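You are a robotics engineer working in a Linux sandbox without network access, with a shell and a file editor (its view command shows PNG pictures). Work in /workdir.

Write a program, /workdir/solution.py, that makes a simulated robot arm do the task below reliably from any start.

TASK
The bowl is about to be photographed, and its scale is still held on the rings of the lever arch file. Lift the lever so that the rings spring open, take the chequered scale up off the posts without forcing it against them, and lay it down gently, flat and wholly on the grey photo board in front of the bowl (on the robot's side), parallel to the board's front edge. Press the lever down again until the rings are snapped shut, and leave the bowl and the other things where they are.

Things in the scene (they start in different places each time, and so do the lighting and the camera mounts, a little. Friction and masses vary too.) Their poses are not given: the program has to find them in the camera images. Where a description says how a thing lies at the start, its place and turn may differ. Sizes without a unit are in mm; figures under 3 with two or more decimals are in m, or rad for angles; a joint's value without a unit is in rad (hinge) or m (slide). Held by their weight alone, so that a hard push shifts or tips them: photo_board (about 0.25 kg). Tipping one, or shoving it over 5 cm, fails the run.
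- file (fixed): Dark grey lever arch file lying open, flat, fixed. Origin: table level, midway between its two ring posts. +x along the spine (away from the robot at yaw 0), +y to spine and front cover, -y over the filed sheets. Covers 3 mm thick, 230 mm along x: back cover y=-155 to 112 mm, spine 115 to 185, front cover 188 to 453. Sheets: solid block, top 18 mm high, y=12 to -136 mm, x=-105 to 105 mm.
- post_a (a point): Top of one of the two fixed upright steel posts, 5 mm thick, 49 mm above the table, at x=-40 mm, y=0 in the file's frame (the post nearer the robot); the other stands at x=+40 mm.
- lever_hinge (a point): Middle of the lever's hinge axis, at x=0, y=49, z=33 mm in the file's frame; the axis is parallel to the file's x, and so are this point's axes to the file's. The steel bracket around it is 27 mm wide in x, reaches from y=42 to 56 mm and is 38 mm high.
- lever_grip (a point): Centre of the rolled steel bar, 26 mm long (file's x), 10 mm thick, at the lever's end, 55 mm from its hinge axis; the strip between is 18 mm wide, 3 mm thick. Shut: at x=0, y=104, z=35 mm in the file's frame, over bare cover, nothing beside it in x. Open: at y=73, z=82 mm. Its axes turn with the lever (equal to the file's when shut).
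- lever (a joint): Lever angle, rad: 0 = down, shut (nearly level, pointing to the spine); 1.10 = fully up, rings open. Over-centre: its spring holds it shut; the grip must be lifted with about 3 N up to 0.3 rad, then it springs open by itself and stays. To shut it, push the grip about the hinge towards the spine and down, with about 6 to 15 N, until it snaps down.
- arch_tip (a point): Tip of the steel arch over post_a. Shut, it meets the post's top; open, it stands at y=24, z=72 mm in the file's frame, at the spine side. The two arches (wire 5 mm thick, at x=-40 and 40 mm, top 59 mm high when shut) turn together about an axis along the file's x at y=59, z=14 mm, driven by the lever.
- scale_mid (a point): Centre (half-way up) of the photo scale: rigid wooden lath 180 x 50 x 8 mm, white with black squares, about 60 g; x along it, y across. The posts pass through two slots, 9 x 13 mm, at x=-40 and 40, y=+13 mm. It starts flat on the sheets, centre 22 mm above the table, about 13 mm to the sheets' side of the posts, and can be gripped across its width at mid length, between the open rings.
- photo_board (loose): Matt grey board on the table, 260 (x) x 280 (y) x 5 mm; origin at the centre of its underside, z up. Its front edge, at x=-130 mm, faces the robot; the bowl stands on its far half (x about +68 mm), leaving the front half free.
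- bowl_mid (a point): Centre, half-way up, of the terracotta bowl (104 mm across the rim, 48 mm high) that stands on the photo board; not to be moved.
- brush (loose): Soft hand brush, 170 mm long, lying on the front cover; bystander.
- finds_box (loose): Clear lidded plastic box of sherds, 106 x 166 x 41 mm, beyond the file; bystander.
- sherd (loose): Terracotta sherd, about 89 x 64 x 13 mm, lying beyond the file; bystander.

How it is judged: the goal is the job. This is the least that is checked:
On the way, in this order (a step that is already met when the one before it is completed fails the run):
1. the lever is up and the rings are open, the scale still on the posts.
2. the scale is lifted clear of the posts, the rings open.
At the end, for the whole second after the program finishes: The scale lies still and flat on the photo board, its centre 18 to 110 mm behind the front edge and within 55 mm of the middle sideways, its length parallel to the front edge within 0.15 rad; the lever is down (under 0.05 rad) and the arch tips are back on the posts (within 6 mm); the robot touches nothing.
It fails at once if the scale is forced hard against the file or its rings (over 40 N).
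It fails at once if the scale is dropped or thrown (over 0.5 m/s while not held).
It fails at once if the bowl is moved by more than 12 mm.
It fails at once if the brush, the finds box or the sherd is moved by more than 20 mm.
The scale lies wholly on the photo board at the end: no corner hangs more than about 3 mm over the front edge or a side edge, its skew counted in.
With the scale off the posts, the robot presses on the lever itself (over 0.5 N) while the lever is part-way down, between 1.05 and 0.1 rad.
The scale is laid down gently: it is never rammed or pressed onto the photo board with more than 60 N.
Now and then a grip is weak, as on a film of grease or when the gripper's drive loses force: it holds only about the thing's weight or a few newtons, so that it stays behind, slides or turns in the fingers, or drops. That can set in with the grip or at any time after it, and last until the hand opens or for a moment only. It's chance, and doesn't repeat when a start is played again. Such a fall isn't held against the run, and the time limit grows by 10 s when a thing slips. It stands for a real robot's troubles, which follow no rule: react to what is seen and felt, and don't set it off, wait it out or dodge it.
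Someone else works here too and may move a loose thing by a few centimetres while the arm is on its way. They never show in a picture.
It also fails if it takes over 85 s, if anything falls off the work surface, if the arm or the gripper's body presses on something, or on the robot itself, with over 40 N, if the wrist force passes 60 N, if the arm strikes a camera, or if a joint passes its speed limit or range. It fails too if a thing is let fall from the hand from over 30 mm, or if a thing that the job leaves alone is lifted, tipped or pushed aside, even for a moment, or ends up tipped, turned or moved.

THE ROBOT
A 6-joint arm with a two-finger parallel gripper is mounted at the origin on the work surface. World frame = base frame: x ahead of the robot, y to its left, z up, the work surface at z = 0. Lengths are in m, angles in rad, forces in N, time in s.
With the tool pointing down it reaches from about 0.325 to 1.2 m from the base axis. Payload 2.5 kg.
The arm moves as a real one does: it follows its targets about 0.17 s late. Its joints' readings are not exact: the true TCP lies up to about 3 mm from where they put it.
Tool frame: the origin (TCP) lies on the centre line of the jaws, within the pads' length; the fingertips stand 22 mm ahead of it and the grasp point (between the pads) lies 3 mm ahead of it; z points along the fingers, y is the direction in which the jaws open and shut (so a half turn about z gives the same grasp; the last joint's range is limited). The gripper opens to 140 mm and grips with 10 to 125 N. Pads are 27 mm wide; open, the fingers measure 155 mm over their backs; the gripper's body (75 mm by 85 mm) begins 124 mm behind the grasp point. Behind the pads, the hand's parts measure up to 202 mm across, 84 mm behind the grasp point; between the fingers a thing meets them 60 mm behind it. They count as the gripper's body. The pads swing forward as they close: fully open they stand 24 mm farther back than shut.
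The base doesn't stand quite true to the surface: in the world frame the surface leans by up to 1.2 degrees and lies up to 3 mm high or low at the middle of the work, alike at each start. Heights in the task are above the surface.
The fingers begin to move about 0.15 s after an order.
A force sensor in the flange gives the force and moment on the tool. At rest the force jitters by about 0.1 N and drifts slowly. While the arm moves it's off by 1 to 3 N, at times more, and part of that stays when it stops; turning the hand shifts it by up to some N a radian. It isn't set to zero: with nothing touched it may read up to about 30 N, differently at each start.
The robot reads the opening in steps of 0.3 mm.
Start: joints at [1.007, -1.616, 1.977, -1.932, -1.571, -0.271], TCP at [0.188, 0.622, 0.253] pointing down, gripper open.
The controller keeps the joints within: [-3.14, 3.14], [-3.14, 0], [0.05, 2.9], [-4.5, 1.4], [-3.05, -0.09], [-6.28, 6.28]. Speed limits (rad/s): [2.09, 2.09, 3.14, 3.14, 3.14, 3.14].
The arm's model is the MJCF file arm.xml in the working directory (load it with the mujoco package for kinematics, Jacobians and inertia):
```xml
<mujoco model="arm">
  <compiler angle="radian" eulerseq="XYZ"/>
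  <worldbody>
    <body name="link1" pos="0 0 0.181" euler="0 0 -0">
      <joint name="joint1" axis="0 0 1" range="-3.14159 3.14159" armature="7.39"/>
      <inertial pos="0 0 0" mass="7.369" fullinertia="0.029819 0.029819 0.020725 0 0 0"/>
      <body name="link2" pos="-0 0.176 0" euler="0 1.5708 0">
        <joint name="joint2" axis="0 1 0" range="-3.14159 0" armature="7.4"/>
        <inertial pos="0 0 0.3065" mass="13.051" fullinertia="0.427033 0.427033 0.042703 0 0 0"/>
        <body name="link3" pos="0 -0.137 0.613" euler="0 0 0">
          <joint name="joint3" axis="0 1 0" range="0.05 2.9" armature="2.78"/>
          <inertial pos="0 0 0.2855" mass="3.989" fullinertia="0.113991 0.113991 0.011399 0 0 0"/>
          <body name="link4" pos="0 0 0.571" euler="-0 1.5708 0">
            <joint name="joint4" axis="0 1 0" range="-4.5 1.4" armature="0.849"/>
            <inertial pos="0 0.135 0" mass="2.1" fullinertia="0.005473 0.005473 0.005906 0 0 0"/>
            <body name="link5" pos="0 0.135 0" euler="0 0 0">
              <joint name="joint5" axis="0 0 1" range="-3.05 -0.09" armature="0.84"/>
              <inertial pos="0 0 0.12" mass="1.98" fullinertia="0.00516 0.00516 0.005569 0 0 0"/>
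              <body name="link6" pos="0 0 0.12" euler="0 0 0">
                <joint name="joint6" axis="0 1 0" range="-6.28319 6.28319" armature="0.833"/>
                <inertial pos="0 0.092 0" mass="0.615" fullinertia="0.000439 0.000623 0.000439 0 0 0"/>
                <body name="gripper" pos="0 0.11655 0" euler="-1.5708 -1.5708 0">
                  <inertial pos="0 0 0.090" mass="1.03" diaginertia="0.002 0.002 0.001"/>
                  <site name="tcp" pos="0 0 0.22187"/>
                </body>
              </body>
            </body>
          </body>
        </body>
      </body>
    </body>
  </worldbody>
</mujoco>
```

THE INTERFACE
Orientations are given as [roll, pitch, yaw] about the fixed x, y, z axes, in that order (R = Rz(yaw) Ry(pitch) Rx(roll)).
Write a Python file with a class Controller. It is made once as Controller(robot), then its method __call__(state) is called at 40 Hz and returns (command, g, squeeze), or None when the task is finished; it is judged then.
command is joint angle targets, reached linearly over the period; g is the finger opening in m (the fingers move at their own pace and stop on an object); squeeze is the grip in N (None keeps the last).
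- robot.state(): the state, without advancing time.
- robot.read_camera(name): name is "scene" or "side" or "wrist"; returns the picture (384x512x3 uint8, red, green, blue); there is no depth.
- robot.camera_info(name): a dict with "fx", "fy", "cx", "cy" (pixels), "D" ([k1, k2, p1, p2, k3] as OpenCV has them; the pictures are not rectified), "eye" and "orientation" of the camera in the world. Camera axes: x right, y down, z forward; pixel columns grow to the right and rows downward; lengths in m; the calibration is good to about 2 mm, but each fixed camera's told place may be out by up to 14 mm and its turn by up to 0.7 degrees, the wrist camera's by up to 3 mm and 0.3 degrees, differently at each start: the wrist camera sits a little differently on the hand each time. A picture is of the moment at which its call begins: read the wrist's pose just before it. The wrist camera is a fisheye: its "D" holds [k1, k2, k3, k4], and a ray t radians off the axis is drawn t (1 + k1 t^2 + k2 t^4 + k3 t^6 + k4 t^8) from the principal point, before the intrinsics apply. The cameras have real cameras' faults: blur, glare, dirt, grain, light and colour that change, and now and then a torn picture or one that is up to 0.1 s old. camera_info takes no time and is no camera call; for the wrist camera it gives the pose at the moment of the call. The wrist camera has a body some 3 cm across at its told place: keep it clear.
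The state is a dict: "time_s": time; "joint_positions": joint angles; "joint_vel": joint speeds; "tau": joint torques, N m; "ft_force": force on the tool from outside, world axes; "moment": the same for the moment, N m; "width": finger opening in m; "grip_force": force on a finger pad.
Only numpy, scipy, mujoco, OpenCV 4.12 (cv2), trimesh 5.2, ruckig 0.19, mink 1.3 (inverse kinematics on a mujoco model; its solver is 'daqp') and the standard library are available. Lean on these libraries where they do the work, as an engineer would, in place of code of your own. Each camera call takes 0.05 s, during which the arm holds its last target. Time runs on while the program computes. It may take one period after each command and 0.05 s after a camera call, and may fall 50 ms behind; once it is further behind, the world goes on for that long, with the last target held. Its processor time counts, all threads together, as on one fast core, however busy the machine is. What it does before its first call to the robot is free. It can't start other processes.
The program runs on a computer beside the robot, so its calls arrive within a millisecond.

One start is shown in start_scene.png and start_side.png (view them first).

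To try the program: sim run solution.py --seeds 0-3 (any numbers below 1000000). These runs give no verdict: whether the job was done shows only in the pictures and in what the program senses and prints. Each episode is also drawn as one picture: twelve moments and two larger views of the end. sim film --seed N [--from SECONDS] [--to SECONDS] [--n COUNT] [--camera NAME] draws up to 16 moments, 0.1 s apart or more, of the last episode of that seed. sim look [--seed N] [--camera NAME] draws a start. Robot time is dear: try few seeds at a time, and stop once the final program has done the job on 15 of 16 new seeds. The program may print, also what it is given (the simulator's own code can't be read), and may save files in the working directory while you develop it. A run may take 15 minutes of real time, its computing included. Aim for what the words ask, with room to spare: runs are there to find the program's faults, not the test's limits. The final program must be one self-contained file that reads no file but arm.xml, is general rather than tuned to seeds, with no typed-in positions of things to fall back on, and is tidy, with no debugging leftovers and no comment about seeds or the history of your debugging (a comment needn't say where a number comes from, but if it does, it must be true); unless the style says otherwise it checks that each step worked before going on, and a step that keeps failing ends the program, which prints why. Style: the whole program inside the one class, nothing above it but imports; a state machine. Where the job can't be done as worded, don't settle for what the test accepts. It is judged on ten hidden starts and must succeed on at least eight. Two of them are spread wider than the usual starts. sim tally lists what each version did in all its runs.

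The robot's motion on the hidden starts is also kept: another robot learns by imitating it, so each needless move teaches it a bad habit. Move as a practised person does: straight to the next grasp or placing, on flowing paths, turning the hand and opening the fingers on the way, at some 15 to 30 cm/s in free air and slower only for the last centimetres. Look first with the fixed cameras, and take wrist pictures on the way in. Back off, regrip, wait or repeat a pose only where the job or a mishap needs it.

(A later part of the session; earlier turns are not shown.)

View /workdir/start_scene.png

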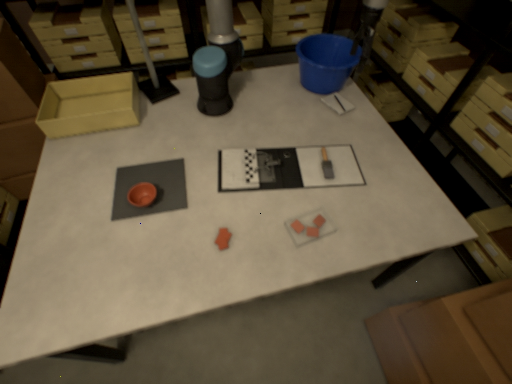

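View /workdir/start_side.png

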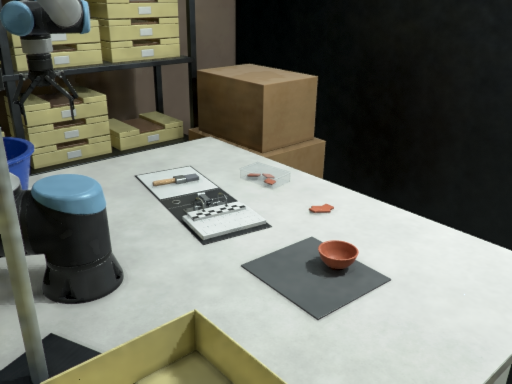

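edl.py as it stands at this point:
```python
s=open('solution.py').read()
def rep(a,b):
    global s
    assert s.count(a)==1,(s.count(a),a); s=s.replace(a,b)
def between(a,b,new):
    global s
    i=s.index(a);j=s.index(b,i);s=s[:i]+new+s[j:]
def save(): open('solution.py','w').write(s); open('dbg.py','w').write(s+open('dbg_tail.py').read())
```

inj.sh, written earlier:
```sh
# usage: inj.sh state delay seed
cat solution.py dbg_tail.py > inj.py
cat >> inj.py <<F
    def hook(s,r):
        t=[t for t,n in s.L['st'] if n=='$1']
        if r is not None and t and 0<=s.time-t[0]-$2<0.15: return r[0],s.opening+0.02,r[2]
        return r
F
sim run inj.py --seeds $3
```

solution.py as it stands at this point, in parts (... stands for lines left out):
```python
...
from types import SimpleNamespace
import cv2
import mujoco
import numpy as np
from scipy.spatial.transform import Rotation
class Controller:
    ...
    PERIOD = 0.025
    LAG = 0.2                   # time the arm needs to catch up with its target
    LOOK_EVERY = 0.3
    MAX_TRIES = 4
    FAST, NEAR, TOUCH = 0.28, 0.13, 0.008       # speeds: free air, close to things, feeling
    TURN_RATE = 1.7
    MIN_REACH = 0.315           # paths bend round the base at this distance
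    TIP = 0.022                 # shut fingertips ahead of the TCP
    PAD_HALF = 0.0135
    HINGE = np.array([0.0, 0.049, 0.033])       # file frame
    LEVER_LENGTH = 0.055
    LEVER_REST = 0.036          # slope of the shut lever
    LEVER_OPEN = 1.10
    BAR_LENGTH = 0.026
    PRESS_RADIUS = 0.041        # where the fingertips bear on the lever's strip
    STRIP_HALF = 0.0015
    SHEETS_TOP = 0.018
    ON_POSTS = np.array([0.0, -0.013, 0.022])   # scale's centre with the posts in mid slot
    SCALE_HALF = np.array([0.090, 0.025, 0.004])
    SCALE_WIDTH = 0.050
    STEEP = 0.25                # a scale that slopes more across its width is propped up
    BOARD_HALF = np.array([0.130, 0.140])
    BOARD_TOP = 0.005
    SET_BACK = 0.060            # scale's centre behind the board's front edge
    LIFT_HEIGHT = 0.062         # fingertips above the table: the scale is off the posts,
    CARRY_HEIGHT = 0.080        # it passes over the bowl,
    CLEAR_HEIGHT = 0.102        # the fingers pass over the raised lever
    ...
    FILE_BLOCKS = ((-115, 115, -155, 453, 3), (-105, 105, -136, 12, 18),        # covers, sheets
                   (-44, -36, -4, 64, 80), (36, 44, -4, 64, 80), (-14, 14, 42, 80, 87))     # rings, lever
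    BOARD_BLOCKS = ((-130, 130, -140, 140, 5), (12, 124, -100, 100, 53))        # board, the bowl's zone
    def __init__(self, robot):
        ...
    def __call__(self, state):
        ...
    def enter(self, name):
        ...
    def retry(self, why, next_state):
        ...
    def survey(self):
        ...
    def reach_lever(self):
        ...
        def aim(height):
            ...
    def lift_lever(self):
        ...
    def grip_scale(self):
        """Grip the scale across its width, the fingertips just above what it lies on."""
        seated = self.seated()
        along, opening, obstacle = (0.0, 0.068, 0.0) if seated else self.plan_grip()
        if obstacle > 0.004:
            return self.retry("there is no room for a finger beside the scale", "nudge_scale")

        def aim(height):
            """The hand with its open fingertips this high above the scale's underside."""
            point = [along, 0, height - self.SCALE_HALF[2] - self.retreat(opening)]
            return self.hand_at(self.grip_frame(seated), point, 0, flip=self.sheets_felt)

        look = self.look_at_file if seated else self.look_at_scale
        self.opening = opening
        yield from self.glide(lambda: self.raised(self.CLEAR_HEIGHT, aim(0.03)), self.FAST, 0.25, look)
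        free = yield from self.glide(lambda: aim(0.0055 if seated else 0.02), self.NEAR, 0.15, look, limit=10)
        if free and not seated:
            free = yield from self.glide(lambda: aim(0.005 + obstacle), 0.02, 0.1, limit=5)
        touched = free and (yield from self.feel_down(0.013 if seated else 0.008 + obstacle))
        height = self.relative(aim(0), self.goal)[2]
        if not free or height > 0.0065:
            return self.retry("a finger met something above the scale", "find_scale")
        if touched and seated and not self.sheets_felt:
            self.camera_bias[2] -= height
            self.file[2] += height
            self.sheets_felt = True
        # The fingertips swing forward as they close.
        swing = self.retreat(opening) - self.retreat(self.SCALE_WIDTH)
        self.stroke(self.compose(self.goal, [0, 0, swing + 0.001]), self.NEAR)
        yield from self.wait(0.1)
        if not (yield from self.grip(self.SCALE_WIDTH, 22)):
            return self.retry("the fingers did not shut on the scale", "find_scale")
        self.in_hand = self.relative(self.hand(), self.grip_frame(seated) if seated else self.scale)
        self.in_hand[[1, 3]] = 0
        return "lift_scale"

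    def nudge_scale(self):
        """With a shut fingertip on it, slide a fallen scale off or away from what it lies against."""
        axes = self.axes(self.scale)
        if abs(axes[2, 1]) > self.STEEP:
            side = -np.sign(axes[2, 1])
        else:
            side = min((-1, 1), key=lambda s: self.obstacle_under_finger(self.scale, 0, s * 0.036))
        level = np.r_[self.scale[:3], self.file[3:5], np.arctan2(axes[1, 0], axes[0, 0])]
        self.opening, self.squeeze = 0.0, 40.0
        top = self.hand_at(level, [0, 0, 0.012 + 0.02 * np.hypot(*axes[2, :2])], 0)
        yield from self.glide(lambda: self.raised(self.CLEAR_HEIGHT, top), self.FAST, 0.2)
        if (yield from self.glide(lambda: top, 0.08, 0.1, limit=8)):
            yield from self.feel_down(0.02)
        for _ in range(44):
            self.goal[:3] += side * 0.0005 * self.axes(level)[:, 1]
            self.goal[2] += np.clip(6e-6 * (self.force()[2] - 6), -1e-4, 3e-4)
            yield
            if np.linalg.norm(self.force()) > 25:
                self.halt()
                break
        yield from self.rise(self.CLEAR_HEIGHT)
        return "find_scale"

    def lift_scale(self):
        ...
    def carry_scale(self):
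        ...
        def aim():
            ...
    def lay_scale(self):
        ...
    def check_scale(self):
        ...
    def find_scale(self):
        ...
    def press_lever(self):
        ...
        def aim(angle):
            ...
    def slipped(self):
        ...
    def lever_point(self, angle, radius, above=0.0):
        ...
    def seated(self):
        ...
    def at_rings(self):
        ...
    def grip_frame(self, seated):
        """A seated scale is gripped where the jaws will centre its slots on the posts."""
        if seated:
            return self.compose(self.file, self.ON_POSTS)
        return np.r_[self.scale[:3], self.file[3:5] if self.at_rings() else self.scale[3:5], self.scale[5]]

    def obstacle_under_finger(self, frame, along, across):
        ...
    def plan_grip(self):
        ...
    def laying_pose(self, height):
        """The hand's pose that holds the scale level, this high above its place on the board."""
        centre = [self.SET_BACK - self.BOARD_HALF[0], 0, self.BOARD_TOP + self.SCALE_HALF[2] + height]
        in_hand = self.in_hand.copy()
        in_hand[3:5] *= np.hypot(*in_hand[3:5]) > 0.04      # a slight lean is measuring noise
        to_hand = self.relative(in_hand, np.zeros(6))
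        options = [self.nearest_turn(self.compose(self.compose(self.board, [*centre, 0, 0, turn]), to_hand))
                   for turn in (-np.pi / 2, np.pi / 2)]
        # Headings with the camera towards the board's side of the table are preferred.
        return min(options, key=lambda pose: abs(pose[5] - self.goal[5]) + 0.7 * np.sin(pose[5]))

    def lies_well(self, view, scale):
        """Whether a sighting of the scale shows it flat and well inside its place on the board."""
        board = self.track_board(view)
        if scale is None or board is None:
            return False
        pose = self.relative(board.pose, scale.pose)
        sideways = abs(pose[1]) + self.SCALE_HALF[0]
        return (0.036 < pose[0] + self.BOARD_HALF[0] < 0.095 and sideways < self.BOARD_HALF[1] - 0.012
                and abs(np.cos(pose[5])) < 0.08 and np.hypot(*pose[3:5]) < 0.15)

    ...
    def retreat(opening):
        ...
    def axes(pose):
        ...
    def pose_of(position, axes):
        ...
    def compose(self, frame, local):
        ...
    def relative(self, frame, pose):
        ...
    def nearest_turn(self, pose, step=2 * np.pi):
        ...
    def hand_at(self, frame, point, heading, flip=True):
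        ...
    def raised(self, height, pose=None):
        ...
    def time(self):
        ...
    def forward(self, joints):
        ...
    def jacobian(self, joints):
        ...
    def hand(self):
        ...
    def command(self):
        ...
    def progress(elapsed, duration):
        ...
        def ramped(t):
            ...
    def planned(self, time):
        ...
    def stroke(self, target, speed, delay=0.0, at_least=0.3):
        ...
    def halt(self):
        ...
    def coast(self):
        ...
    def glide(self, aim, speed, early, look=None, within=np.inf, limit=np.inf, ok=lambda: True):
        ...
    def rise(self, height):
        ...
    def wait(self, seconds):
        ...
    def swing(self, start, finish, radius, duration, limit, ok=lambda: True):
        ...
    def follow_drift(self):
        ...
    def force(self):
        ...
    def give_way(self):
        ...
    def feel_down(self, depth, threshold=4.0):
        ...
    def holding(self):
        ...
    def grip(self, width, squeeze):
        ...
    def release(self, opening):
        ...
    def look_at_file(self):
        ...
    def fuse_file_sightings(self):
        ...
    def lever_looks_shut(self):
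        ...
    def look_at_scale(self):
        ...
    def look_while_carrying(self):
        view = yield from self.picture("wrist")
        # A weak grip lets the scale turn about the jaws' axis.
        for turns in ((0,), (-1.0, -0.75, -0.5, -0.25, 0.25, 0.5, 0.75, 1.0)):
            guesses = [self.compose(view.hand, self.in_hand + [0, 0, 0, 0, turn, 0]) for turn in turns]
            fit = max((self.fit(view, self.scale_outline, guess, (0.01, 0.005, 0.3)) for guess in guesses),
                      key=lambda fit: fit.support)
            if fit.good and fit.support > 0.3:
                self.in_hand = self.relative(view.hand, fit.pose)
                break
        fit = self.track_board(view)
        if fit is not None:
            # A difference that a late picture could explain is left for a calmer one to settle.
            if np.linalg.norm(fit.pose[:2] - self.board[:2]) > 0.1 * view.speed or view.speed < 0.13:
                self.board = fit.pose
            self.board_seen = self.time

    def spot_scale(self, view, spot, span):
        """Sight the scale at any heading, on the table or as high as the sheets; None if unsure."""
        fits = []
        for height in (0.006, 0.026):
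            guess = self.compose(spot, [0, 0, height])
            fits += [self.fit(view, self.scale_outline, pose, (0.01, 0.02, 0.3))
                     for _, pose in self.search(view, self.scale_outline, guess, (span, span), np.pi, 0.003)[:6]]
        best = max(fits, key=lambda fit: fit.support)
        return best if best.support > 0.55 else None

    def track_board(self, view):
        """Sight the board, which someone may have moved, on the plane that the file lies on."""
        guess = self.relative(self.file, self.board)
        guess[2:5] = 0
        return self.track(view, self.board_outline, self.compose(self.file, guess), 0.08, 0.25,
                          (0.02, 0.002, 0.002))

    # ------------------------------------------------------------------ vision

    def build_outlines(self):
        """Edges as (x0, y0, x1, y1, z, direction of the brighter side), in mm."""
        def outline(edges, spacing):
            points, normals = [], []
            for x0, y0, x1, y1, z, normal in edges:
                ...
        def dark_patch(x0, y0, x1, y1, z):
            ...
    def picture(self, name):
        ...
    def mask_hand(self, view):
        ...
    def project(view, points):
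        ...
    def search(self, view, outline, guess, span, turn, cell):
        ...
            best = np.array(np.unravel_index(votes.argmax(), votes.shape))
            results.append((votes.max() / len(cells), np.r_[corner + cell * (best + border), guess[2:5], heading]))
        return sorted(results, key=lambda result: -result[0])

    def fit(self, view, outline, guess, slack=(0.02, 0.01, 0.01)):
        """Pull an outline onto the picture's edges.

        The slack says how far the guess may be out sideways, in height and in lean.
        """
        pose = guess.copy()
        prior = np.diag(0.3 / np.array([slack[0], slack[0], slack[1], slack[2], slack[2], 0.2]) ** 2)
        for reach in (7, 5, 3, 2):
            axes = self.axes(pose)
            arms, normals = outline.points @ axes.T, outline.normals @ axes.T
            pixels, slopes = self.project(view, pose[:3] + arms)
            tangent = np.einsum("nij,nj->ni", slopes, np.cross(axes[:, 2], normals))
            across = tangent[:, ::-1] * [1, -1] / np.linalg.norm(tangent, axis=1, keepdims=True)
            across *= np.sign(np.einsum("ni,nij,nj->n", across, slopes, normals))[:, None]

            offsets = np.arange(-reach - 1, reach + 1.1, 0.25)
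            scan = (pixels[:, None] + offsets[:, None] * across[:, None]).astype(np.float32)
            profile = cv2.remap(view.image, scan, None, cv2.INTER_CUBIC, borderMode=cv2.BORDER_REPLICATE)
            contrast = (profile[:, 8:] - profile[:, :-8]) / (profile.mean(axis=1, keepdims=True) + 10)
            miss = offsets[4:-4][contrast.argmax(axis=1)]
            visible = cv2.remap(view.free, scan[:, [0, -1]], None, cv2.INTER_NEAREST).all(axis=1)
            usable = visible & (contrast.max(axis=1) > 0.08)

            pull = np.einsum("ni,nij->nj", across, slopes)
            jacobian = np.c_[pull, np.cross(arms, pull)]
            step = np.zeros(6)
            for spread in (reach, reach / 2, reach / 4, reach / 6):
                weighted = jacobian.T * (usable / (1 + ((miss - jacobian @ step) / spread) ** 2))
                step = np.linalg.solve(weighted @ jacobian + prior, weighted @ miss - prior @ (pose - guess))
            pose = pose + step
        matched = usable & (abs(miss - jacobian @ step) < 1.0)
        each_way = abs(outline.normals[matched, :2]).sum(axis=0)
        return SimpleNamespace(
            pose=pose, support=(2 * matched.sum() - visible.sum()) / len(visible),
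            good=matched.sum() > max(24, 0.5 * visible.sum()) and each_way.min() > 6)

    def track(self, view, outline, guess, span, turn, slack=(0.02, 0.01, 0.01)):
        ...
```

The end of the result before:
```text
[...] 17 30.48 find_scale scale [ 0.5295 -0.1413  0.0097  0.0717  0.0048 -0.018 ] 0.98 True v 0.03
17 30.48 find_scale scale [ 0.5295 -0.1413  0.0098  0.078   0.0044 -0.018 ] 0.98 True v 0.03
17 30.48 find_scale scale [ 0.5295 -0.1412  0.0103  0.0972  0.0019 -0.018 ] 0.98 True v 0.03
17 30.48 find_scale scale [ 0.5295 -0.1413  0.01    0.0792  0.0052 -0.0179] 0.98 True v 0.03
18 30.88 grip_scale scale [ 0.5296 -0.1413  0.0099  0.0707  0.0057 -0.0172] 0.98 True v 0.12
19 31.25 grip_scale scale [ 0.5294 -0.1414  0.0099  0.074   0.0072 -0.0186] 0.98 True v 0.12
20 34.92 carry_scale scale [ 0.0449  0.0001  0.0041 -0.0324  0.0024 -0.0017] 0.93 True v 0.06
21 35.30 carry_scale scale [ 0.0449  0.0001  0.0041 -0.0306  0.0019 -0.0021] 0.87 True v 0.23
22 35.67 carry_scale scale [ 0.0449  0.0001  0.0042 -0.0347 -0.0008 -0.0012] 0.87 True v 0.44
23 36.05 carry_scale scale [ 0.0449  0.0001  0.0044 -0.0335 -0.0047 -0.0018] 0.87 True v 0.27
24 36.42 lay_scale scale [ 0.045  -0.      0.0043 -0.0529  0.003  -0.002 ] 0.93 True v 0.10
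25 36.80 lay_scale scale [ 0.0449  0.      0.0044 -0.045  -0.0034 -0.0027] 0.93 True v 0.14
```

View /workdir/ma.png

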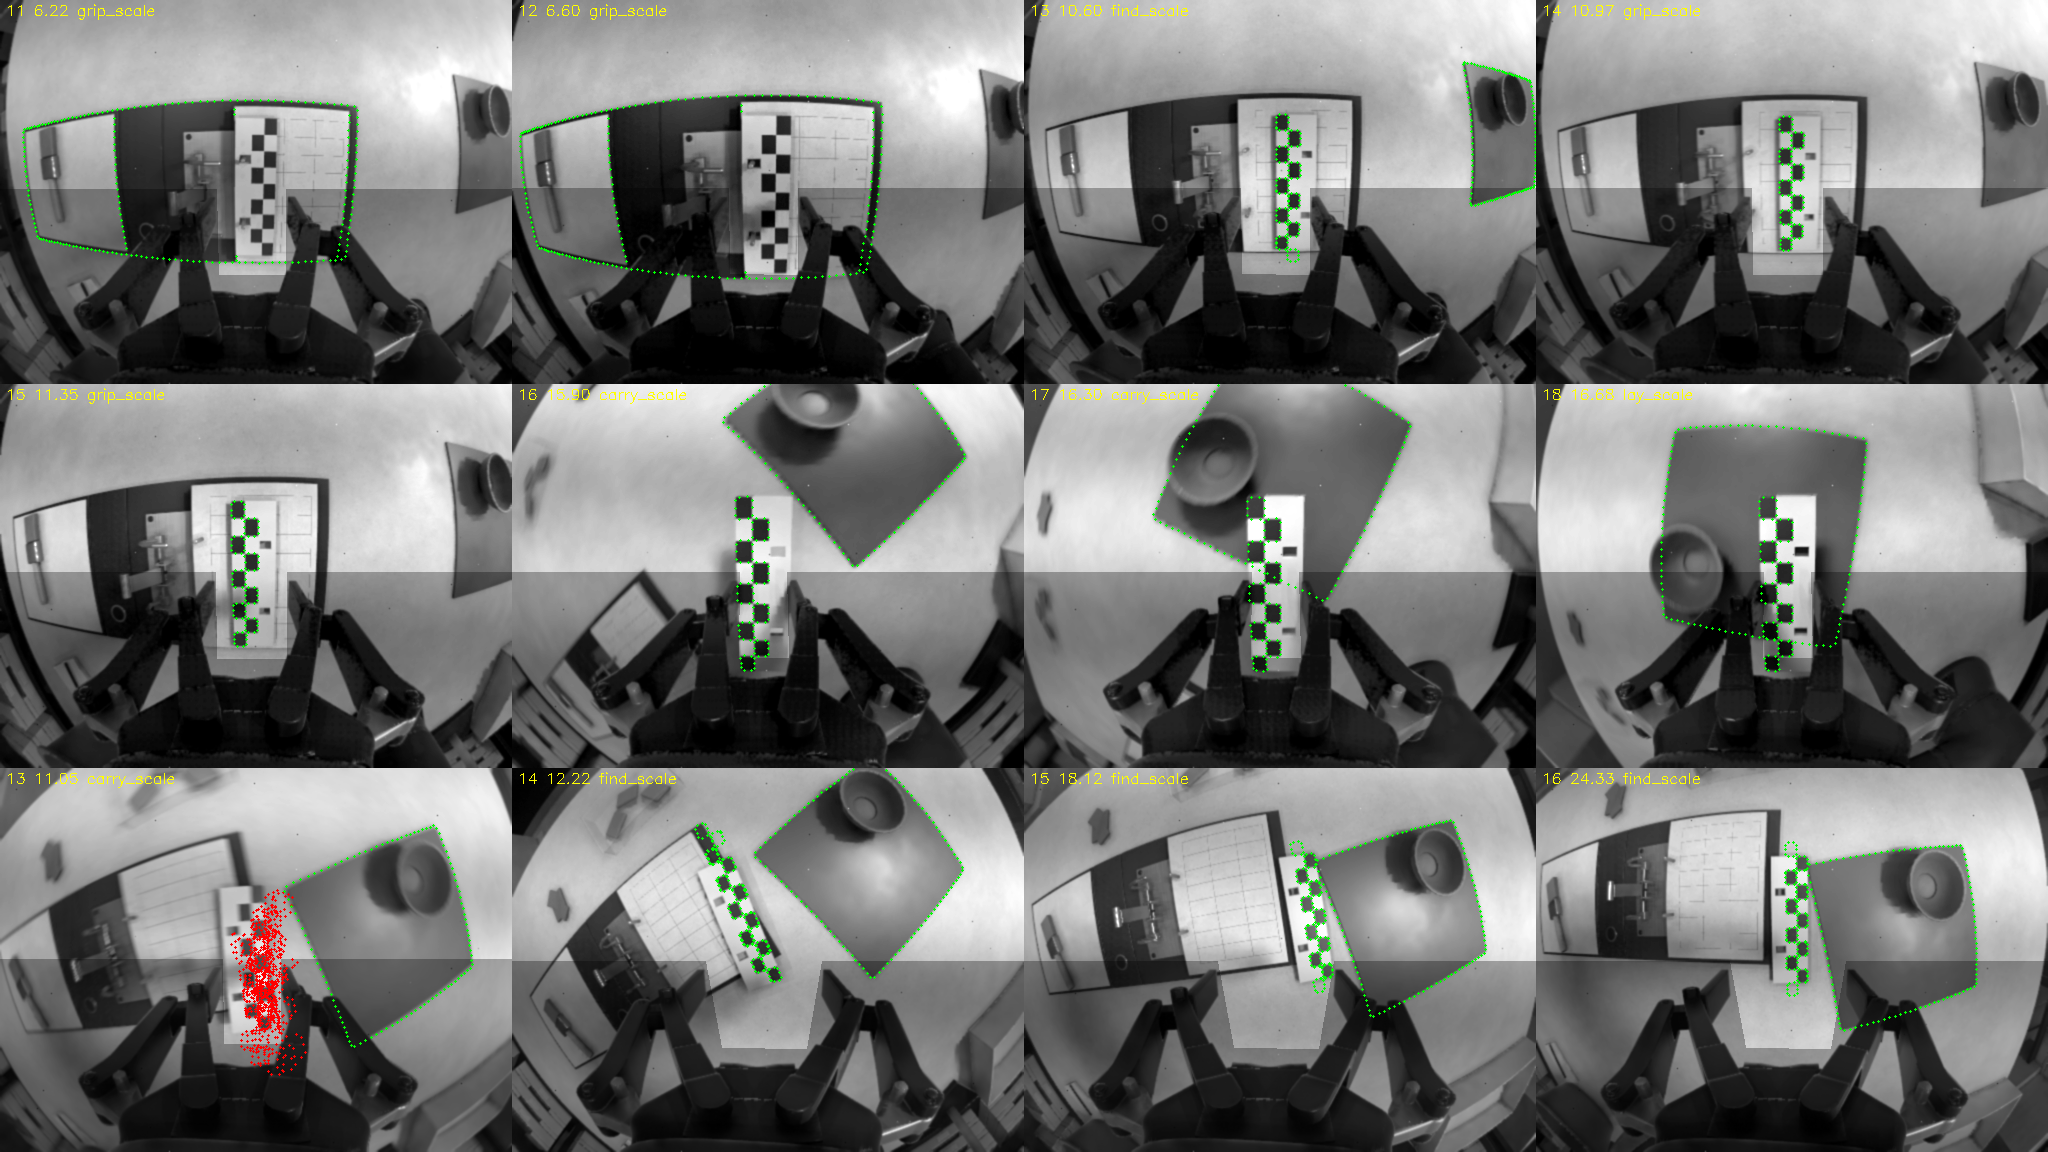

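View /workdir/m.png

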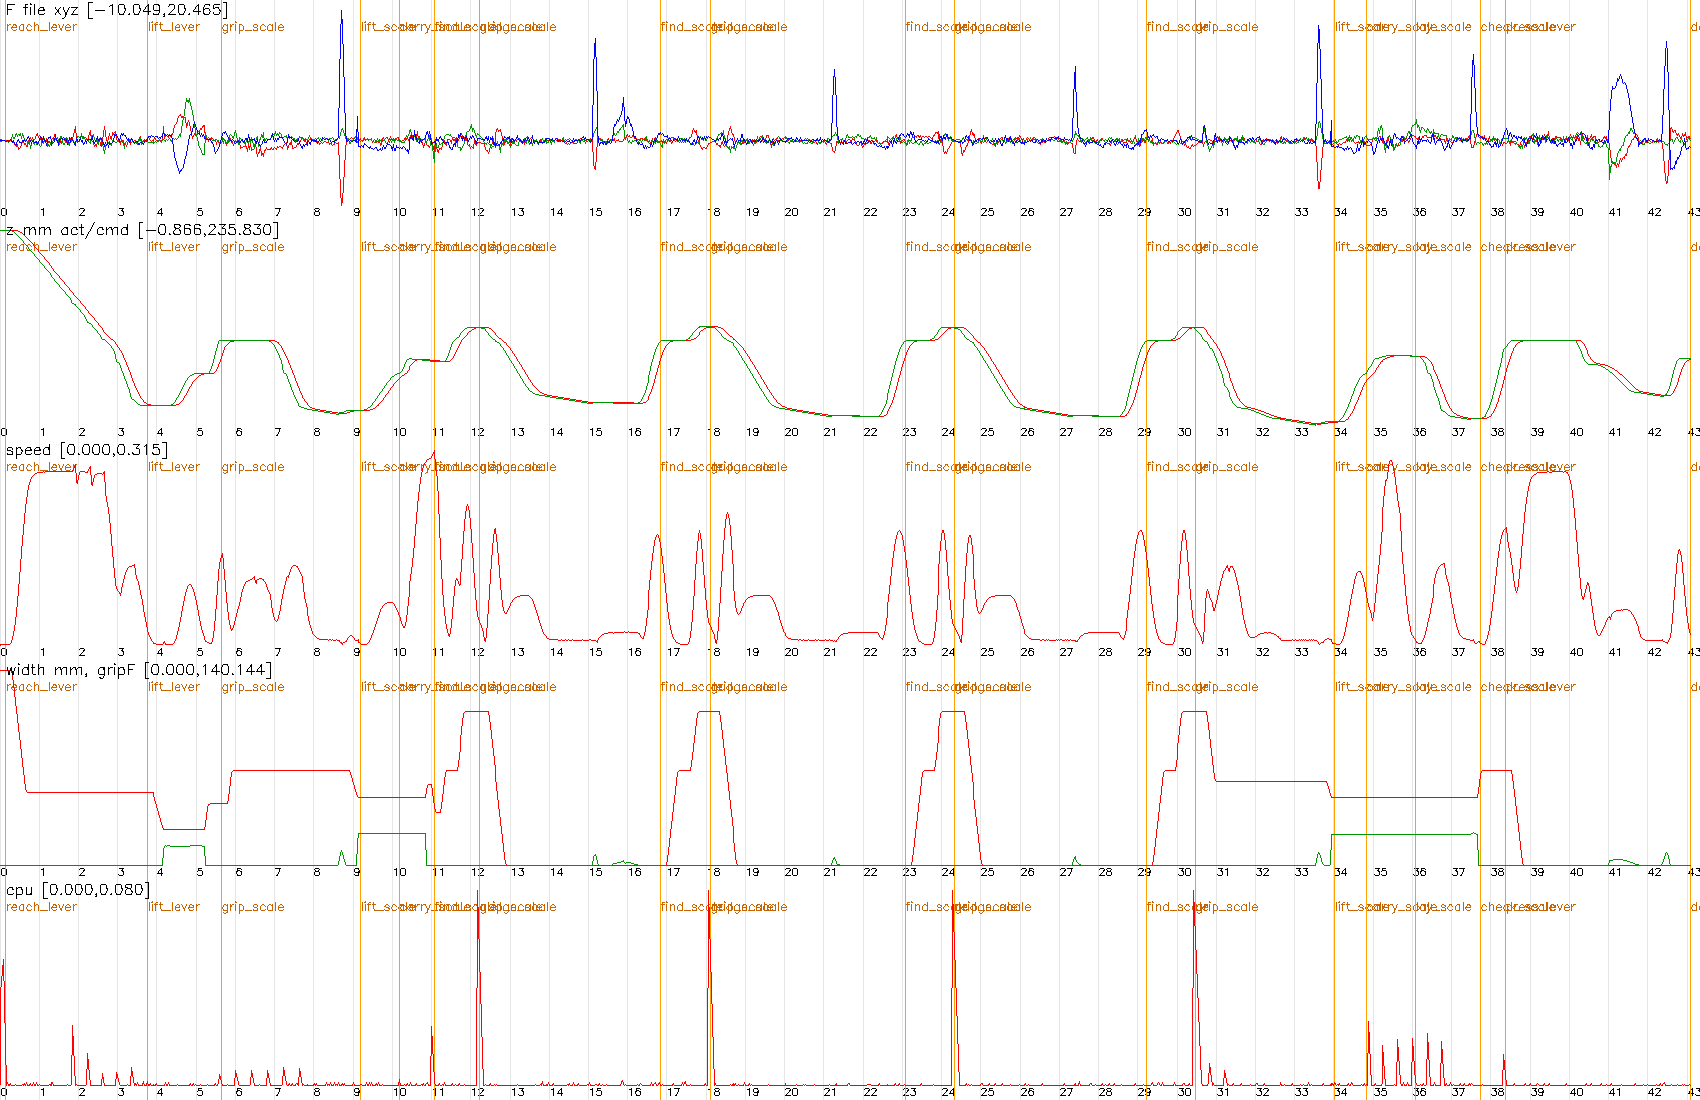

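```bash
cd /workdir; python - <<'E'
from edl import *
rep("""        return np.r_[self.scale[:3], self.file[3:5] if self.at_rings() else self.scale[3:5], self.scale[5]]
""","""        x, y, _ = self.axes(self.scale).T
        if self.at_rings():
            return np.r_[self.scale[:3], self.file[3:5], np.arctan2(x[1], x[0])]
        # The narrow pattern tells the slope across it poorly, so a slight one is taken as none.
        return self.compose(self.scale, [0, 0, 0, -np.arcsin(y[2]) * (abs(y[2]) < 0.15), 0, 0])
""")
rep("""        for _ in range(44):
            self.goal[:3] += side * 0.0005 * self.axes(level)[:, 1]
            self.goal[2] += np.clip(6e-6 * (self.force()[2] - 6), -1e-4, 3e-4)
            yield
            if np.linalg.norm(self.force()) > 25:
                self.halt()
                break
""","""        slid, end = 0.0, self.time + 3.0
        while slid < 0.016 and self.time < end and np.linalg.norm(self.force()) < 25:
            pressure = self.force()[2]
            step = 0.0005 * (pressure > 2.5)
            self.goal[:3] += side * step * self.axes(level)[:, 1]
            self.goal[2] += 1e-5 * (pressure - 7)
            slid += step
            yield
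""")
rep("self.obstacle_under_finger(self.scale, 0, s * 0.036)","self.obstacle_under_finger(self.grip_frame(False), 0, s * 0.036)")
rep("""        in_hand[3:5] *= np.hypot(*in_hand[3:5]) > 0.04      # a slight lean is measuring noise
""","""        in_hand[3] = 0                                  # the flat pads keep it square across
        in_hand[4] *= abs(in_hand[4]) > 0.03            # a slighter slope along it is measuring noise
""")
rep("        self.in_hand[[1, 3]] = 0\n","")
save()
E
bash inj.sh carry_scale 0.52 16; bash inj.sh carry_scale 0.5 7; sed -n 1,400p solution.py | sed -n 95,330p
```

```text
seed 16: ran (25.92 s, 0.12 s of it while the program computed)
  peaks (forces smoothed over 0.04 s; joint_speed as a share of its limit): {'wrist_N': 18.56, 'joint_speed': 0.52}
  printed:
    0.15 -> reach_lever [-0.4665  0.5461  0.2312] w 0.1401
    3.75 -> lift_lever [-0.0002  0.1039  0.0249] w 0.0520
    5.65 -> grip_scale [-0.0001  0.0859  0.0818] w 0.0441
    9.20 -> lift_scale [ 0.     -0.013   0.0169] w 0.0486
    10.18 -> carry_scale [ 0.0001 -0.013   0.0561] w 0.0486
    11.1 s, carry_scale: the scale slipped out of the fingers
    11.07 -> find_scale [-0.06   -0.1588  0.0774] w 0.0420
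    12.25 -> grip_scale [-0.1023 -0.1337  0.1177] w 0.1100
    15.82 -> lift_scale [-0.047  -0.1286  0.0169] w 0.0486
    16.40 -> carry_scale [-0.0469 -0.1286  0.0475] w 0.0486
    17.52 -> lay_scale [-0.1244 -0.3394  0.0828] w 0.0486
    19.12 -> check_scale [-0.1273 -0.3831  0.0051] w 0.0648
    19.80 -> press_lever [-0.1272 -0.3833  0.0632] w 0.0681
    24.62 -> done [0.0004 0.0747 0.0788] w 0.0000
    bias [-0.0009 -0.0005  0.0003] file [ 0.5906  0.0285  0.0006 -0.0116  0.004  -0.0694] in_hand [-0.0002  0.0002  0.006  -0.011   0.0042  0.    ]
    d/r_21732158.pkl
seed 16 drawn, picture: /workdir/pics/film_44_16.png
1 run
seed 7: ran (25.6 s, 0.05 s of it while the program computed)
  peaks (forces smoothed over 0.04 s; joint_speed as a share of its limit): {'wrist_N': 20.66, 'joint_speed': 0.5}
  printed:
    0.15 -> reach_lever [-0.2964  0.4566  0.2312] w 0.1401
    3.12 -> lift_lever [-0.0001  0.1038  0.0249] w 0.0520
    5.03 -> grip_scale [-0.      0.0859  0.0818] w 0.0441
    8.50 -> lift_scale [ 0.     -0.013   0.0169] w 0.0486
    9.47 -> carry_scale [ 0.0001 -0.013   0.0561] w 0.0480
    10.3 s, carry_scale: the scale slipped out of the fingers
    10.35 -> find_scale [-0.0362 -0.1403  0.0777] w 0.0420
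    11.53 -> grip_scale [-0.0806 -0.1199  0.1177] w 0.1100
    15.05 -> lift_scale [-0.0376 -0.1109  0.0168] w 0.0486
    15.62 -> carry_scale [-0.0375 -0.1109  0.0473] w 0.0486
    17.07 -> lay_scale [-0.0351 -0.3765  0.0731] w 0.0486
    18.70 -> check_scale [-0.0176 -0.4272  0.0038] w 0.0648
    19.38 -> press_lever [-0.0174 -0.4274  0.0619] w 0.0681
    24.30 -> done [0.0004 0.0748 0.0788] w 0.0000
    bias [ 0.     -0.0002 -0.0003] file [ 0.452   0.1291  0.0008 -0.0139  0.002  -0.1195] in_hand [ 0.      0.0003  0.0052 -0.0054 -0.0063  0.0006]
    d/r_21734939.pkl
seed 7 drawn, picture: /workdir/pics/film_45_7.png
1 run
        if name not in ("done", "failed"):
            self.state = getattr(self, name)()

    def retry(self, why, next_state):
        """Name the state to go on with after a failed check, or give up if it keeps failing."""
        count = self.tries[self.state_name] = self.tries.get(self.state_name, 0) + 1
        if count >= self.MAX_TRIES:
            print(f"Giving up in {self.state_name} after {count} tries: {why}")
            return "failed"
        print(f"{self.time:.1f} s, {self.state_name}: {why}")
        return next_state

    # ------------------------------------------------------------------ states

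    def survey(self):
        """Find the file and the board roughly, each with the fixed camera that shows it best."""
        ahead = np.array([0.65, 0, 0, 0, 0, 0])
        files, boards = [], []
        for name, trust in (("scene", 1.0), ("side", 0.9)):      # the side camera's flat view is less exact
            view = yield from self.picture(name)
            for found, outline in ((files, self.file_bold_outline), (boards, self.board_outline)):
                score, pose = self.search(view, outline, ahead, (0.42, 0.75), 0.75, 0.007)[0]
                found.append((trust * score, pose))
        (file_score, file), (board_score, board) = (max(found, key=lambda f: f[0]) for found in (files, boards))
        if min(file_score, board_score) < 0.5:
            return self.retry("the file and the board are not both in sight", "survey")
        self.file, self.board = file, board
        return "reach_lever"

    def reach_lever(self):
        """Bring the open jaws down on either side of the lever's bar."""
        def aim(height):
            bar = self.lever_point(0, self.LEVER_LENGTH)
            return self.hand_at(self.file, bar + [0, 0, height], np.pi / 2, flip=False)

        self.opening = 0.052
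        yield from self.glide(lambda: aim(0.065), self.FAST, 0.3, self.look_at_file, within=0.3)
        for _ in range(3):
            if len(self.file_sightings) < 2:
                yield from self.look_at_file()
        if len(self.file_sightings) < 2:
            return self.retry("the file is not clear in the wrist camera", "survey")
        if (yield from self.glide(lambda: aim(-0.012), self.NEAR, -0.05, self.look_at_file, limit=12)):
            return "lift_lever"
        yield from self.rise(self.CLEAR_HEIGHT)
        return self.retry("a finger met something above the lever", "reach_lever")

    def lift_lever(self):
        """Pinch the bar by its ends and lead it up round the hinge."""
        gripped = yield from self.grip(self.BAR_LENGTH, 13)
        # Empty jaws after an earlier pull mean that the lever has sprung up by itself.
        sprung = self.lever_pulled and not self.holding()
        led_up = gripped and (yield from self.swing(0, 0.8, self.LEVER_LENGTH, 0.8, 28, self.holding))
        self.lever_pulled |= gripped
        yield from self.release(0.044)
        yield from self.rise(self.CLEAR_HEIGHT)
        if sprung or (led_up and not (yield from self.lever_looks_shut())):
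            self.scale = self.compose(self.file, self.ON_POSTS)
            return "grip_scale"
        return self.retry("the lever did not come up with the fingers", "reach_lever")

    def grip_scale(self):
        """Grip the scale across its width, the fingertips just above what it lies on."""
        seated = self.seated()
        along, opening, obstacle = (0.0, 0.068, 0.0) if seated else self.plan_grip()
        if obstacle > 0.004:
            return self.retry("there is no room for a finger beside the scale", "nudge_scale")

        def aim(height):
            """The hand with its open fingertips this high above the scale's underside."""
            point = [along, 0, height - self.SCALE_HALF[2] - self.retreat(opening)]
            return self.hand_at(self.grip_frame(seated), point, 0, flip=self.sheets_felt)

        look = self.look_at_file if seated else self.look_at_scale
        self.opening = opening
        yield from self.glide(lambda: self.raised(self.CLEAR_HEIGHT, aim(0.03)), self.FAST, 0.25, look)
        free = yield from self.glide(lambda: aim(0.0055 if seated else 0.02), self.NEAR, 0.15, look, limit=10)
        if free and not seated:
            free = yield from self.glide(lambda: aim(0.005 + obstacle), 0.02, 0.1, limit=5)
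        touched = free and (yield from self.feel_down(0.013 if seated else 0.008 + obstacle))
        height = self.relative(aim(0), self.goal)[2]
        if not free or height > 0.0065:
            return self.retry("a finger met something above the scale", "find_scale")
        if touched and seated and not self.sheets_felt:
            self.camera_bias[2] -= height
            self.file[2] += height
            self.sheets_felt = True
        # The fingertips swing forward as they close.
        swing = self.retreat(opening) - self.retreat(self.SCALE_WIDTH)
        self.stroke(self.compose(self.goal, [0, 0, swing + 0.001]), self.NEAR)
        yield from self.wait(0.1)
        if not (yield from self.grip(self.SCALE_WIDTH, 22)):
            return self.retry("the fingers did not shut on the scale", "find_scale")
        self.in_hand = self.relative(self.hand(), self.grip_frame(seated) if seated else self.scale)
        return "lift_scale"

    def nudge_scale(self):
        """With a shut fingertip on it, slide a fallen scale off or away from what it lies against."""
        axes = self.axes(self.scale)
        if abs(axes[2, 1]) > self.STEEP:
            side = -np.sign(axes[2, 1])
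        else:
            side = min((-1, 1), key=lambda s: self.obstacle_under_finger(self.grip_frame(False), 0, s * 0.036))
        level = np.r_[self.scale[:3], self.file[3:5], np.arctan2(axes[1, 0], axes[0, 0])]
        self.opening, self.squeeze = 0.0, 40.0
        top = self.hand_at(level, [0, 0, 0.012 + 0.02 * np.hypot(*axes[2, :2])], 0)
        yield from self.glide(lambda: self.raised(self.CLEAR_HEIGHT, top), self.FAST, 0.2)
        if (yield from self.glide(lambda: top, 0.08, 0.1, limit=8)):
            yield from self.feel_down(0.02)
        slid, end = 0.0, self.time + 3.0
        while slid < 0.016 and self.time < end and np.linalg.norm(self.force()) < 25:
            pressure = self.force()[2]
            step = 0.0005 * (pressure > 2.5)
            self.goal[:3] += side * step * self.axes(level)[:, 1]
            self.goal[2] += 1e-5 * (pressure - 7)
            slid += step
            yield
        yield from self.rise(self.CLEAR_HEIGHT)
        return "find_scale"

    def lift_scale(self):
        """Draw the scale straight up, giving way sideways to the posts."""
        start = self.goal.copy()
        height = max(self.LIFT_HEIGHT, self.relative(self.file, start)[2] + 0.044)
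        end = self.time + self.stroke(self.raised(height), 0.07 if self.at_rings() else self.NEAR)
        while self.time < end - 0.12:
            yield
            self.give_way()
            if not self.holding():
                self.coast()
                return self.retry("the scale stayed behind", "find_scale")
            if np.linalg.norm(self.force()) > 15:
                self.halt()
                yield from self.glide(lambda: start, 0.05, -self.LAG, limit=25)
                yield from self.release(0.068)
                yield from self.rise(self.CLEAR_HEIGHT)
                return self.retry("the scale caught on the rings",
                                  "reach_lever" if self.seated() else "find_scale")
        return "carry_scale"

    def carry_scale(self):
        """Take the scale over to the board, watching it and the board on the way."""
        def aim():
            return self.laying_pose(self.CARRY_HEIGHT - self.BOARD_TOP)

        # The turn starts once the scale's ends can swing clear of the arches.
        self.stroke(self.raised(self.CARRY_HEIGHT), self.NEAR)
        # The path curves in from the side, over the board's front half rather than over the bowl.
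        backwards = self.axes(self.board)[:, 0]
        forwards = backwards * min(0.0, (aim() - self.goal)[:3] @ backwards)
        self.stroke(self.goal + np.r_[0.5 * forwards, 0, 0, 0], 0.11)
        duration = self.stroke(np.r_[aim()[:3], self.goal[3:]], 0.25)
        self.stroke(aim(), self.FAST, delay=0.3, at_least=duration - 0.4)
        free = yield from self.glide(aim, self.FAST, 0.3, self.look_while_carrying, within=0.25,
                                     limit=12, ok=self.holding)
        for _ in range(3):
            if free and self.time - self.board_seen > 1.2:
                yield from self.look_while_carrying()
        if not self.holding():
            return self.slipped()
        if not free:
            yield from self.rise(self.hand()[2] + 0.02)
            return self.retry("the scale met something on the way", "carry_scale")
        if self.time - self.board_seen > 1.5:
            return self.retry("the board is not clear in the wrist camera", "carry_scale")
        return "lay_scale"

    def lay_scale(self):
        """Lower the scale until it is felt to rest on the board, and let go."""
        free = yield from self.glide(lambda: self.laying_pose(0.005), self.NEAR, 0.15,
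                                     self.look_while_carrying, limit=8, ok=self.holding)
        touched = not free or (yield from self.feel_down(0.018))
        if not self.holding():
            return self.slipped()
        if not touched or self.hand()[2] - self.laying_pose(0)[2] > 0.012:
            yield from self.rise(self.CARRY_HEIGHT)
            yield from self.look_while_carrying()
            return self.retry("the board was not felt where it was seen", "carry_scale")
        self.scale = self.compose(self.hand(), self.in_hand)
        yield from self.release(0.068)
        return "check_scale"

    def check_scale(self):
        """On the way up, see that the scale lies as it should."""
        yield from self.glide(lambda: self.raised(self.CLEAR_HEIGHT), 0.2, 0.35)
        for _ in range(3):
            view = yield from self.picture("wrist")
            if self.lies_well(view, self.track(view, self.scale_outline, self.scale, 0.012, 0.1)):
                return "press_lever"
        return self.retry("the scale is not seen lying in its place", "find_scale")

    def find_scale(self):
        """After a mishap: look for the scale round its last known place, from ever higher up."""
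        yield from self.release(0.068)
        yield from self.rise(self.CLEAR_HEIGHT)
        spot = np.r_[self.scale[:2], self.file[2:5], self.goal[5]]
        lookouts = [(0.0, self.CLEAR_HEIGHT, 0.068, 0.06)] if self.at_rings() else []
        lookouts += [(0.05, 0.12, 0.11, 0.16), (0.12, 0.22, 0.14, 0.3)]
        for back, height, self.opening, span in lookouts:
            yield from self.glide(lambda: self.compose(spot, [-back, 0, height]), self.FAST, -0.1)
            view = yield from self.picture("wrist")
            best = self.spot_scale(view, spot, span)
            if best is not None:
                self.scale = best.pose
                return "press_lever" if self.lies_well(view, best) else "grip_scale"
        return self.retry("the scale is not in sight", "find_scale")

    def press_lever(self):
        """Push the lever round and down with the shut fingertips until it is felt on its stop."""
        def aim(angle):
            edge = self.lever_point(angle, self.PRESS_RADIUS, self.STRIP_HALF)
            return self.hand_at(self.file, edge - [0, self.PAD_HALF, 0], np.pi / 2)

        start, finish = self.LEVER_OPEN + 0.17, 0.09
        self.opening, self.squeeze = 0.0, 40.0
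        yield from self.glide(lambda: self.raised(self.CLEAR_HEIGHT, aim(start)), self.FAST, 0.2)
        down = ((yield from self.glide(lambda: aim(start), self.NEAR, 0.05, limit=12))
                and (yield from self.swing(start, finish, self.PRESS_RADIUS, 1.3, 38))
                and (yield from self.feel_down(0.009, threshold=9))
                and abs(self.relative(aim(0), self.goal)[2]) < 0.004)
        if down:
            yield from self.glide(lambda: self.raised(self.CARRY_HEIGHT), 0.2, -self.LAG)
            return "done"
        yield from self.rise(self.CLEAR_HEIGHT)
        return self.retry("the lever was not felt on its stop", "press_lever")

    def slipped(self):
        self.scale = self.compose(self.hand(), self.in_hand)
        return self.retry("the scale slipped out of the fingers", "find_scale")

    # ------------------------------------------------------------------ task geometry

    def lever_point(self, angle, radius, above=0.0):
        """A point on, or just above, the lever's centre line, in the file's frame."""
        c, s = np.cos(angle + self.LEVER_REST), np.sin(angle + self.LEVER_REST)
        return self.HINGE + [0, radius * c - above * s, radius * s + above * c]
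```

```bash
cd /workdir; python - <<'E'
from edl import *
between('        """After a mishap: look','            view = yield from self.picture("wrist")\n            best','''        """After a mishap: look for the scale round its last known place, then along its route."""
        yield from self.release(0.068)
        yield from self.rise(self.CLEAR_HEIGHT)
        # Each lookout: where to look, the hand's set-back and height, the opening, the search span.
        lookouts = [(self.scale, 0.0, self.CLEAR_HEIGHT, 0.068, 0.06)] if self.at_rings() else []
        lookouts += [(self.scale, 0.05, 0.12, 0.11, 0.16)]
        lookouts += [(place, 0.1, 0.22, 0.14, 0.3) for place in (self.scale, (self.scale + self.file) / 2, self.file)]
        for place, back, height, opening, span in lookouts:
            spot = np.r_[place[:2], self.file[2:5], self.goal[5]]
            self.opening = opening
            yield from self.glide(lambda: self.compose(spot, [-back, 0, height]), self.FAST, -0.1)
''')
between("        # The turn starts once the scale's ends","        free = yield from self.glide(aim, self.FAST, 0.3, self.look_while",'''        self.stroke(self.raised(self.CARRY_HEIGHT), self.NEAR)
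        # The path bows towards the robot, to come in over the board's front half and not the bowl.
        board_x = self.axes(self.board)[:, 0]
        bow = 0.5 * min(0.0, (aim() - self.goal)[:3] @ board_x) * board_x
        self.stroke(self.goal + np.r_[bow, 0, 0, 0], 0.11)
        duration = self.stroke(np.r_[aim()[:3], self.goal[3:]], 0.25)
        # The turn starts once the scale's ends can swing clear of the arches.
        self.stroke(aim(), self.FAST, delay=0.3, at_least=duration - 0.4)
''')
between("        fit = self.track_board(view)\n        if fit is not None:","    def spot_scale","        self.track_board(view)\n\n")
between("        return self.track(view, self.board_outline","    # ------------------------------------------------------------------ vision",'''        fit = self.track(view, self.board_outline, self.compose(self.file, guess), 0.1, 0.25, (0.02, 0.002, 0.002))
        if fit is not None:
            # A difference that a late picture could explain is left for a calmer one to settle.
            if np.linalg.norm(fit.pose[:2] - self.board[:2]) > 0.1 * view.speed or view.speed < 0.15:
                self.board = fit.pose
            self.board_seen = self.time
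        return fit

''')
rep("        The slack says how far the guess may be out sideways, in height and in lean.\n","        The slack says how far the guess may be out sideways, in height and in lean. The result's\n        support is the share of the outline that is matched, less the share in view that is not.\n")
rep("    def slipped(self):\n",'    def slipped(self):\n        """Note where the scale was lost, and go and look for it."""\n')
save()
E
bash inj.sh carry_scale 0.62 7; bash inj.sh carry_scale 0.12 17
```

```text
seed 7: ran (45.88 s, 0.38 s of it while the program computed)
  peaks (forces smoothed over 0.04 s; joint_speed as a share of its limit): {'wrist_N': 35.25, 'joint_speed': 0.61}
  printed:
    0.15 -> reach_lever [-0.2964  0.4566  0.2312] w 0.1401
    3.12 -> lift_lever [-0.0001  0.1038  0.0249] w 0.0520
    5.03 -> grip_scale [-0.      0.0859  0.0818] w 0.0441
    8.50 -> lift_scale [ 0.     -0.013   0.0169] w 0.0486
    9.47 -> carry_scale [ 0.0001 -0.013   0.0561] w 0.0486
    10.5 s, carry_scale: the scale slipped out of the fingers
    10.47 -> find_scale [-0.0362 -0.1715  0.077 ] w 0.0420
    11.68 -> grip_scale [-0.0772 -0.1444  0.1173] w 0.1100
    15.43 -> lift_scale [-0.0384 -0.1585  0.0104] w 0.0489
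    16.9 s, lift_scale: the scale caught on the rings
    16.95 -> find_scale [-0.0388 -0.1588  0.083 ] w 0.0681
    17.75 -> grip_scale [-0.0867 -0.1496  0.1172] w 0.1100
    17.8 s, grip_scale: there is no room for a finger beside the scale
    17.75 -> nudge_scale [-0.0867 -0.1496  0.1172] w 0.1100
    24.62 -> find_scale [-0.0403 -0.1706  0.0835] w -0.0000
    25.88 -> grip_scale [-0.0865 -0.1511  0.1173] w 0.1100
    25.9 s, grip_scale: there is no room for a finger beside the scale
    25.88 -> nudge_scale [-0.0865 -0.1511  0.1173] w 0.1100
    30.60 -> find_scale [-0.0396 -0.1835  0.0827] w 0.0000
    31.82 -> grip_scale [-0.087  -0.1639  0.1172] w 0.1100
    35.46 -> lift_scale [-0.0395 -0.1815  0.0018] w 0.0486
    36.26 -> carry_scale [-0.0393 -0.1816  0.0516] w 0.0486
    37.51 -> lay_scale [-0.0213 -0.3936  0.0808] w 0.0486
    39.01 -> check_scale [-0.0178 -0.4267  0.0063] w 0.0648
    39.68 -> press_lever [-0.0177 -0.4269  0.0643] w 0.0681
    44.58 -> done [0.0004 0.0748 0.0788] w 0.0000
    bias [ 0.     -0.0002 -0.0003] file [ 0.452   0.1291  0.0008 -0.0139  0.002  -0.1195] in_hand [ 0.0001  0.0003  0.0036  0.0484  0.0145 -0.0014]
    d/r_21743508.pkl
seed 7 drawn, picture: /workdir/pics/film_46_7.png
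1 run
seed 17: ran (25.83 s, 0.06 s of it while the program computed)
  peaks (forces smoothed over 0.04 s; joint_speed as a share of its limit): {'wrist_N': 19.83, 'joint_speed': 0.51}
  printed:
    0.15 -> reach_lever [-0.433   0.5633  0.2312] w 0.1401
    3.75 -> lift_lever [-0.0001  0.1038  0.0248] w 0.0520
    5.65 -> grip_scale [-0.0002  0.0859  0.0818] w 0.0441
    9.18 -> lift_scale [ 0.     -0.013   0.0169] w 0.0486
    10.15 -> carry_scale [ 0.0001 -0.013   0.0561] w 0.0486
    10.7 s, carry_scale: the scale slipped out of the fingers
    10.65 -> find_scale [-0.0288 -0.0421  0.0786] w 0.0420
    11.65 -> grip_scale [-0.0293 -0.0428  0.1015] w 0.0681
    15.11 -> lift_scale [-0.0079 -0.0309  0.017 ] w 0.0486
    16.08 -> carry_scale [-0.0079 -0.0309  0.0562] w 0.0486
    17.53 -> lay_scale [-0.1058 -0.2785  0.0818] w 0.0486
    19.23 -> check_scale [-0.1111 -0.3046  0.0058] w 0.0648
    19.91 -> press_lever [-0.1109 -0.3048  0.0638] w 0.0681
    24.53 -> done [0.0004 0.0747 0.0791] w 0.0000
    bias [ 0.0022 -0.0005  0.0001] file [ 0.5618  0.0233  0.0011 -0.0095  0.0031 -0.0619] in_hand [-0.0003  0.0002  0.0058 -0.015   0.0048 -0.0016]
    d/r_21746239.pkl
seed 17 drawn, picture: /workdir/pics/film_47_17.png
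1 run
```

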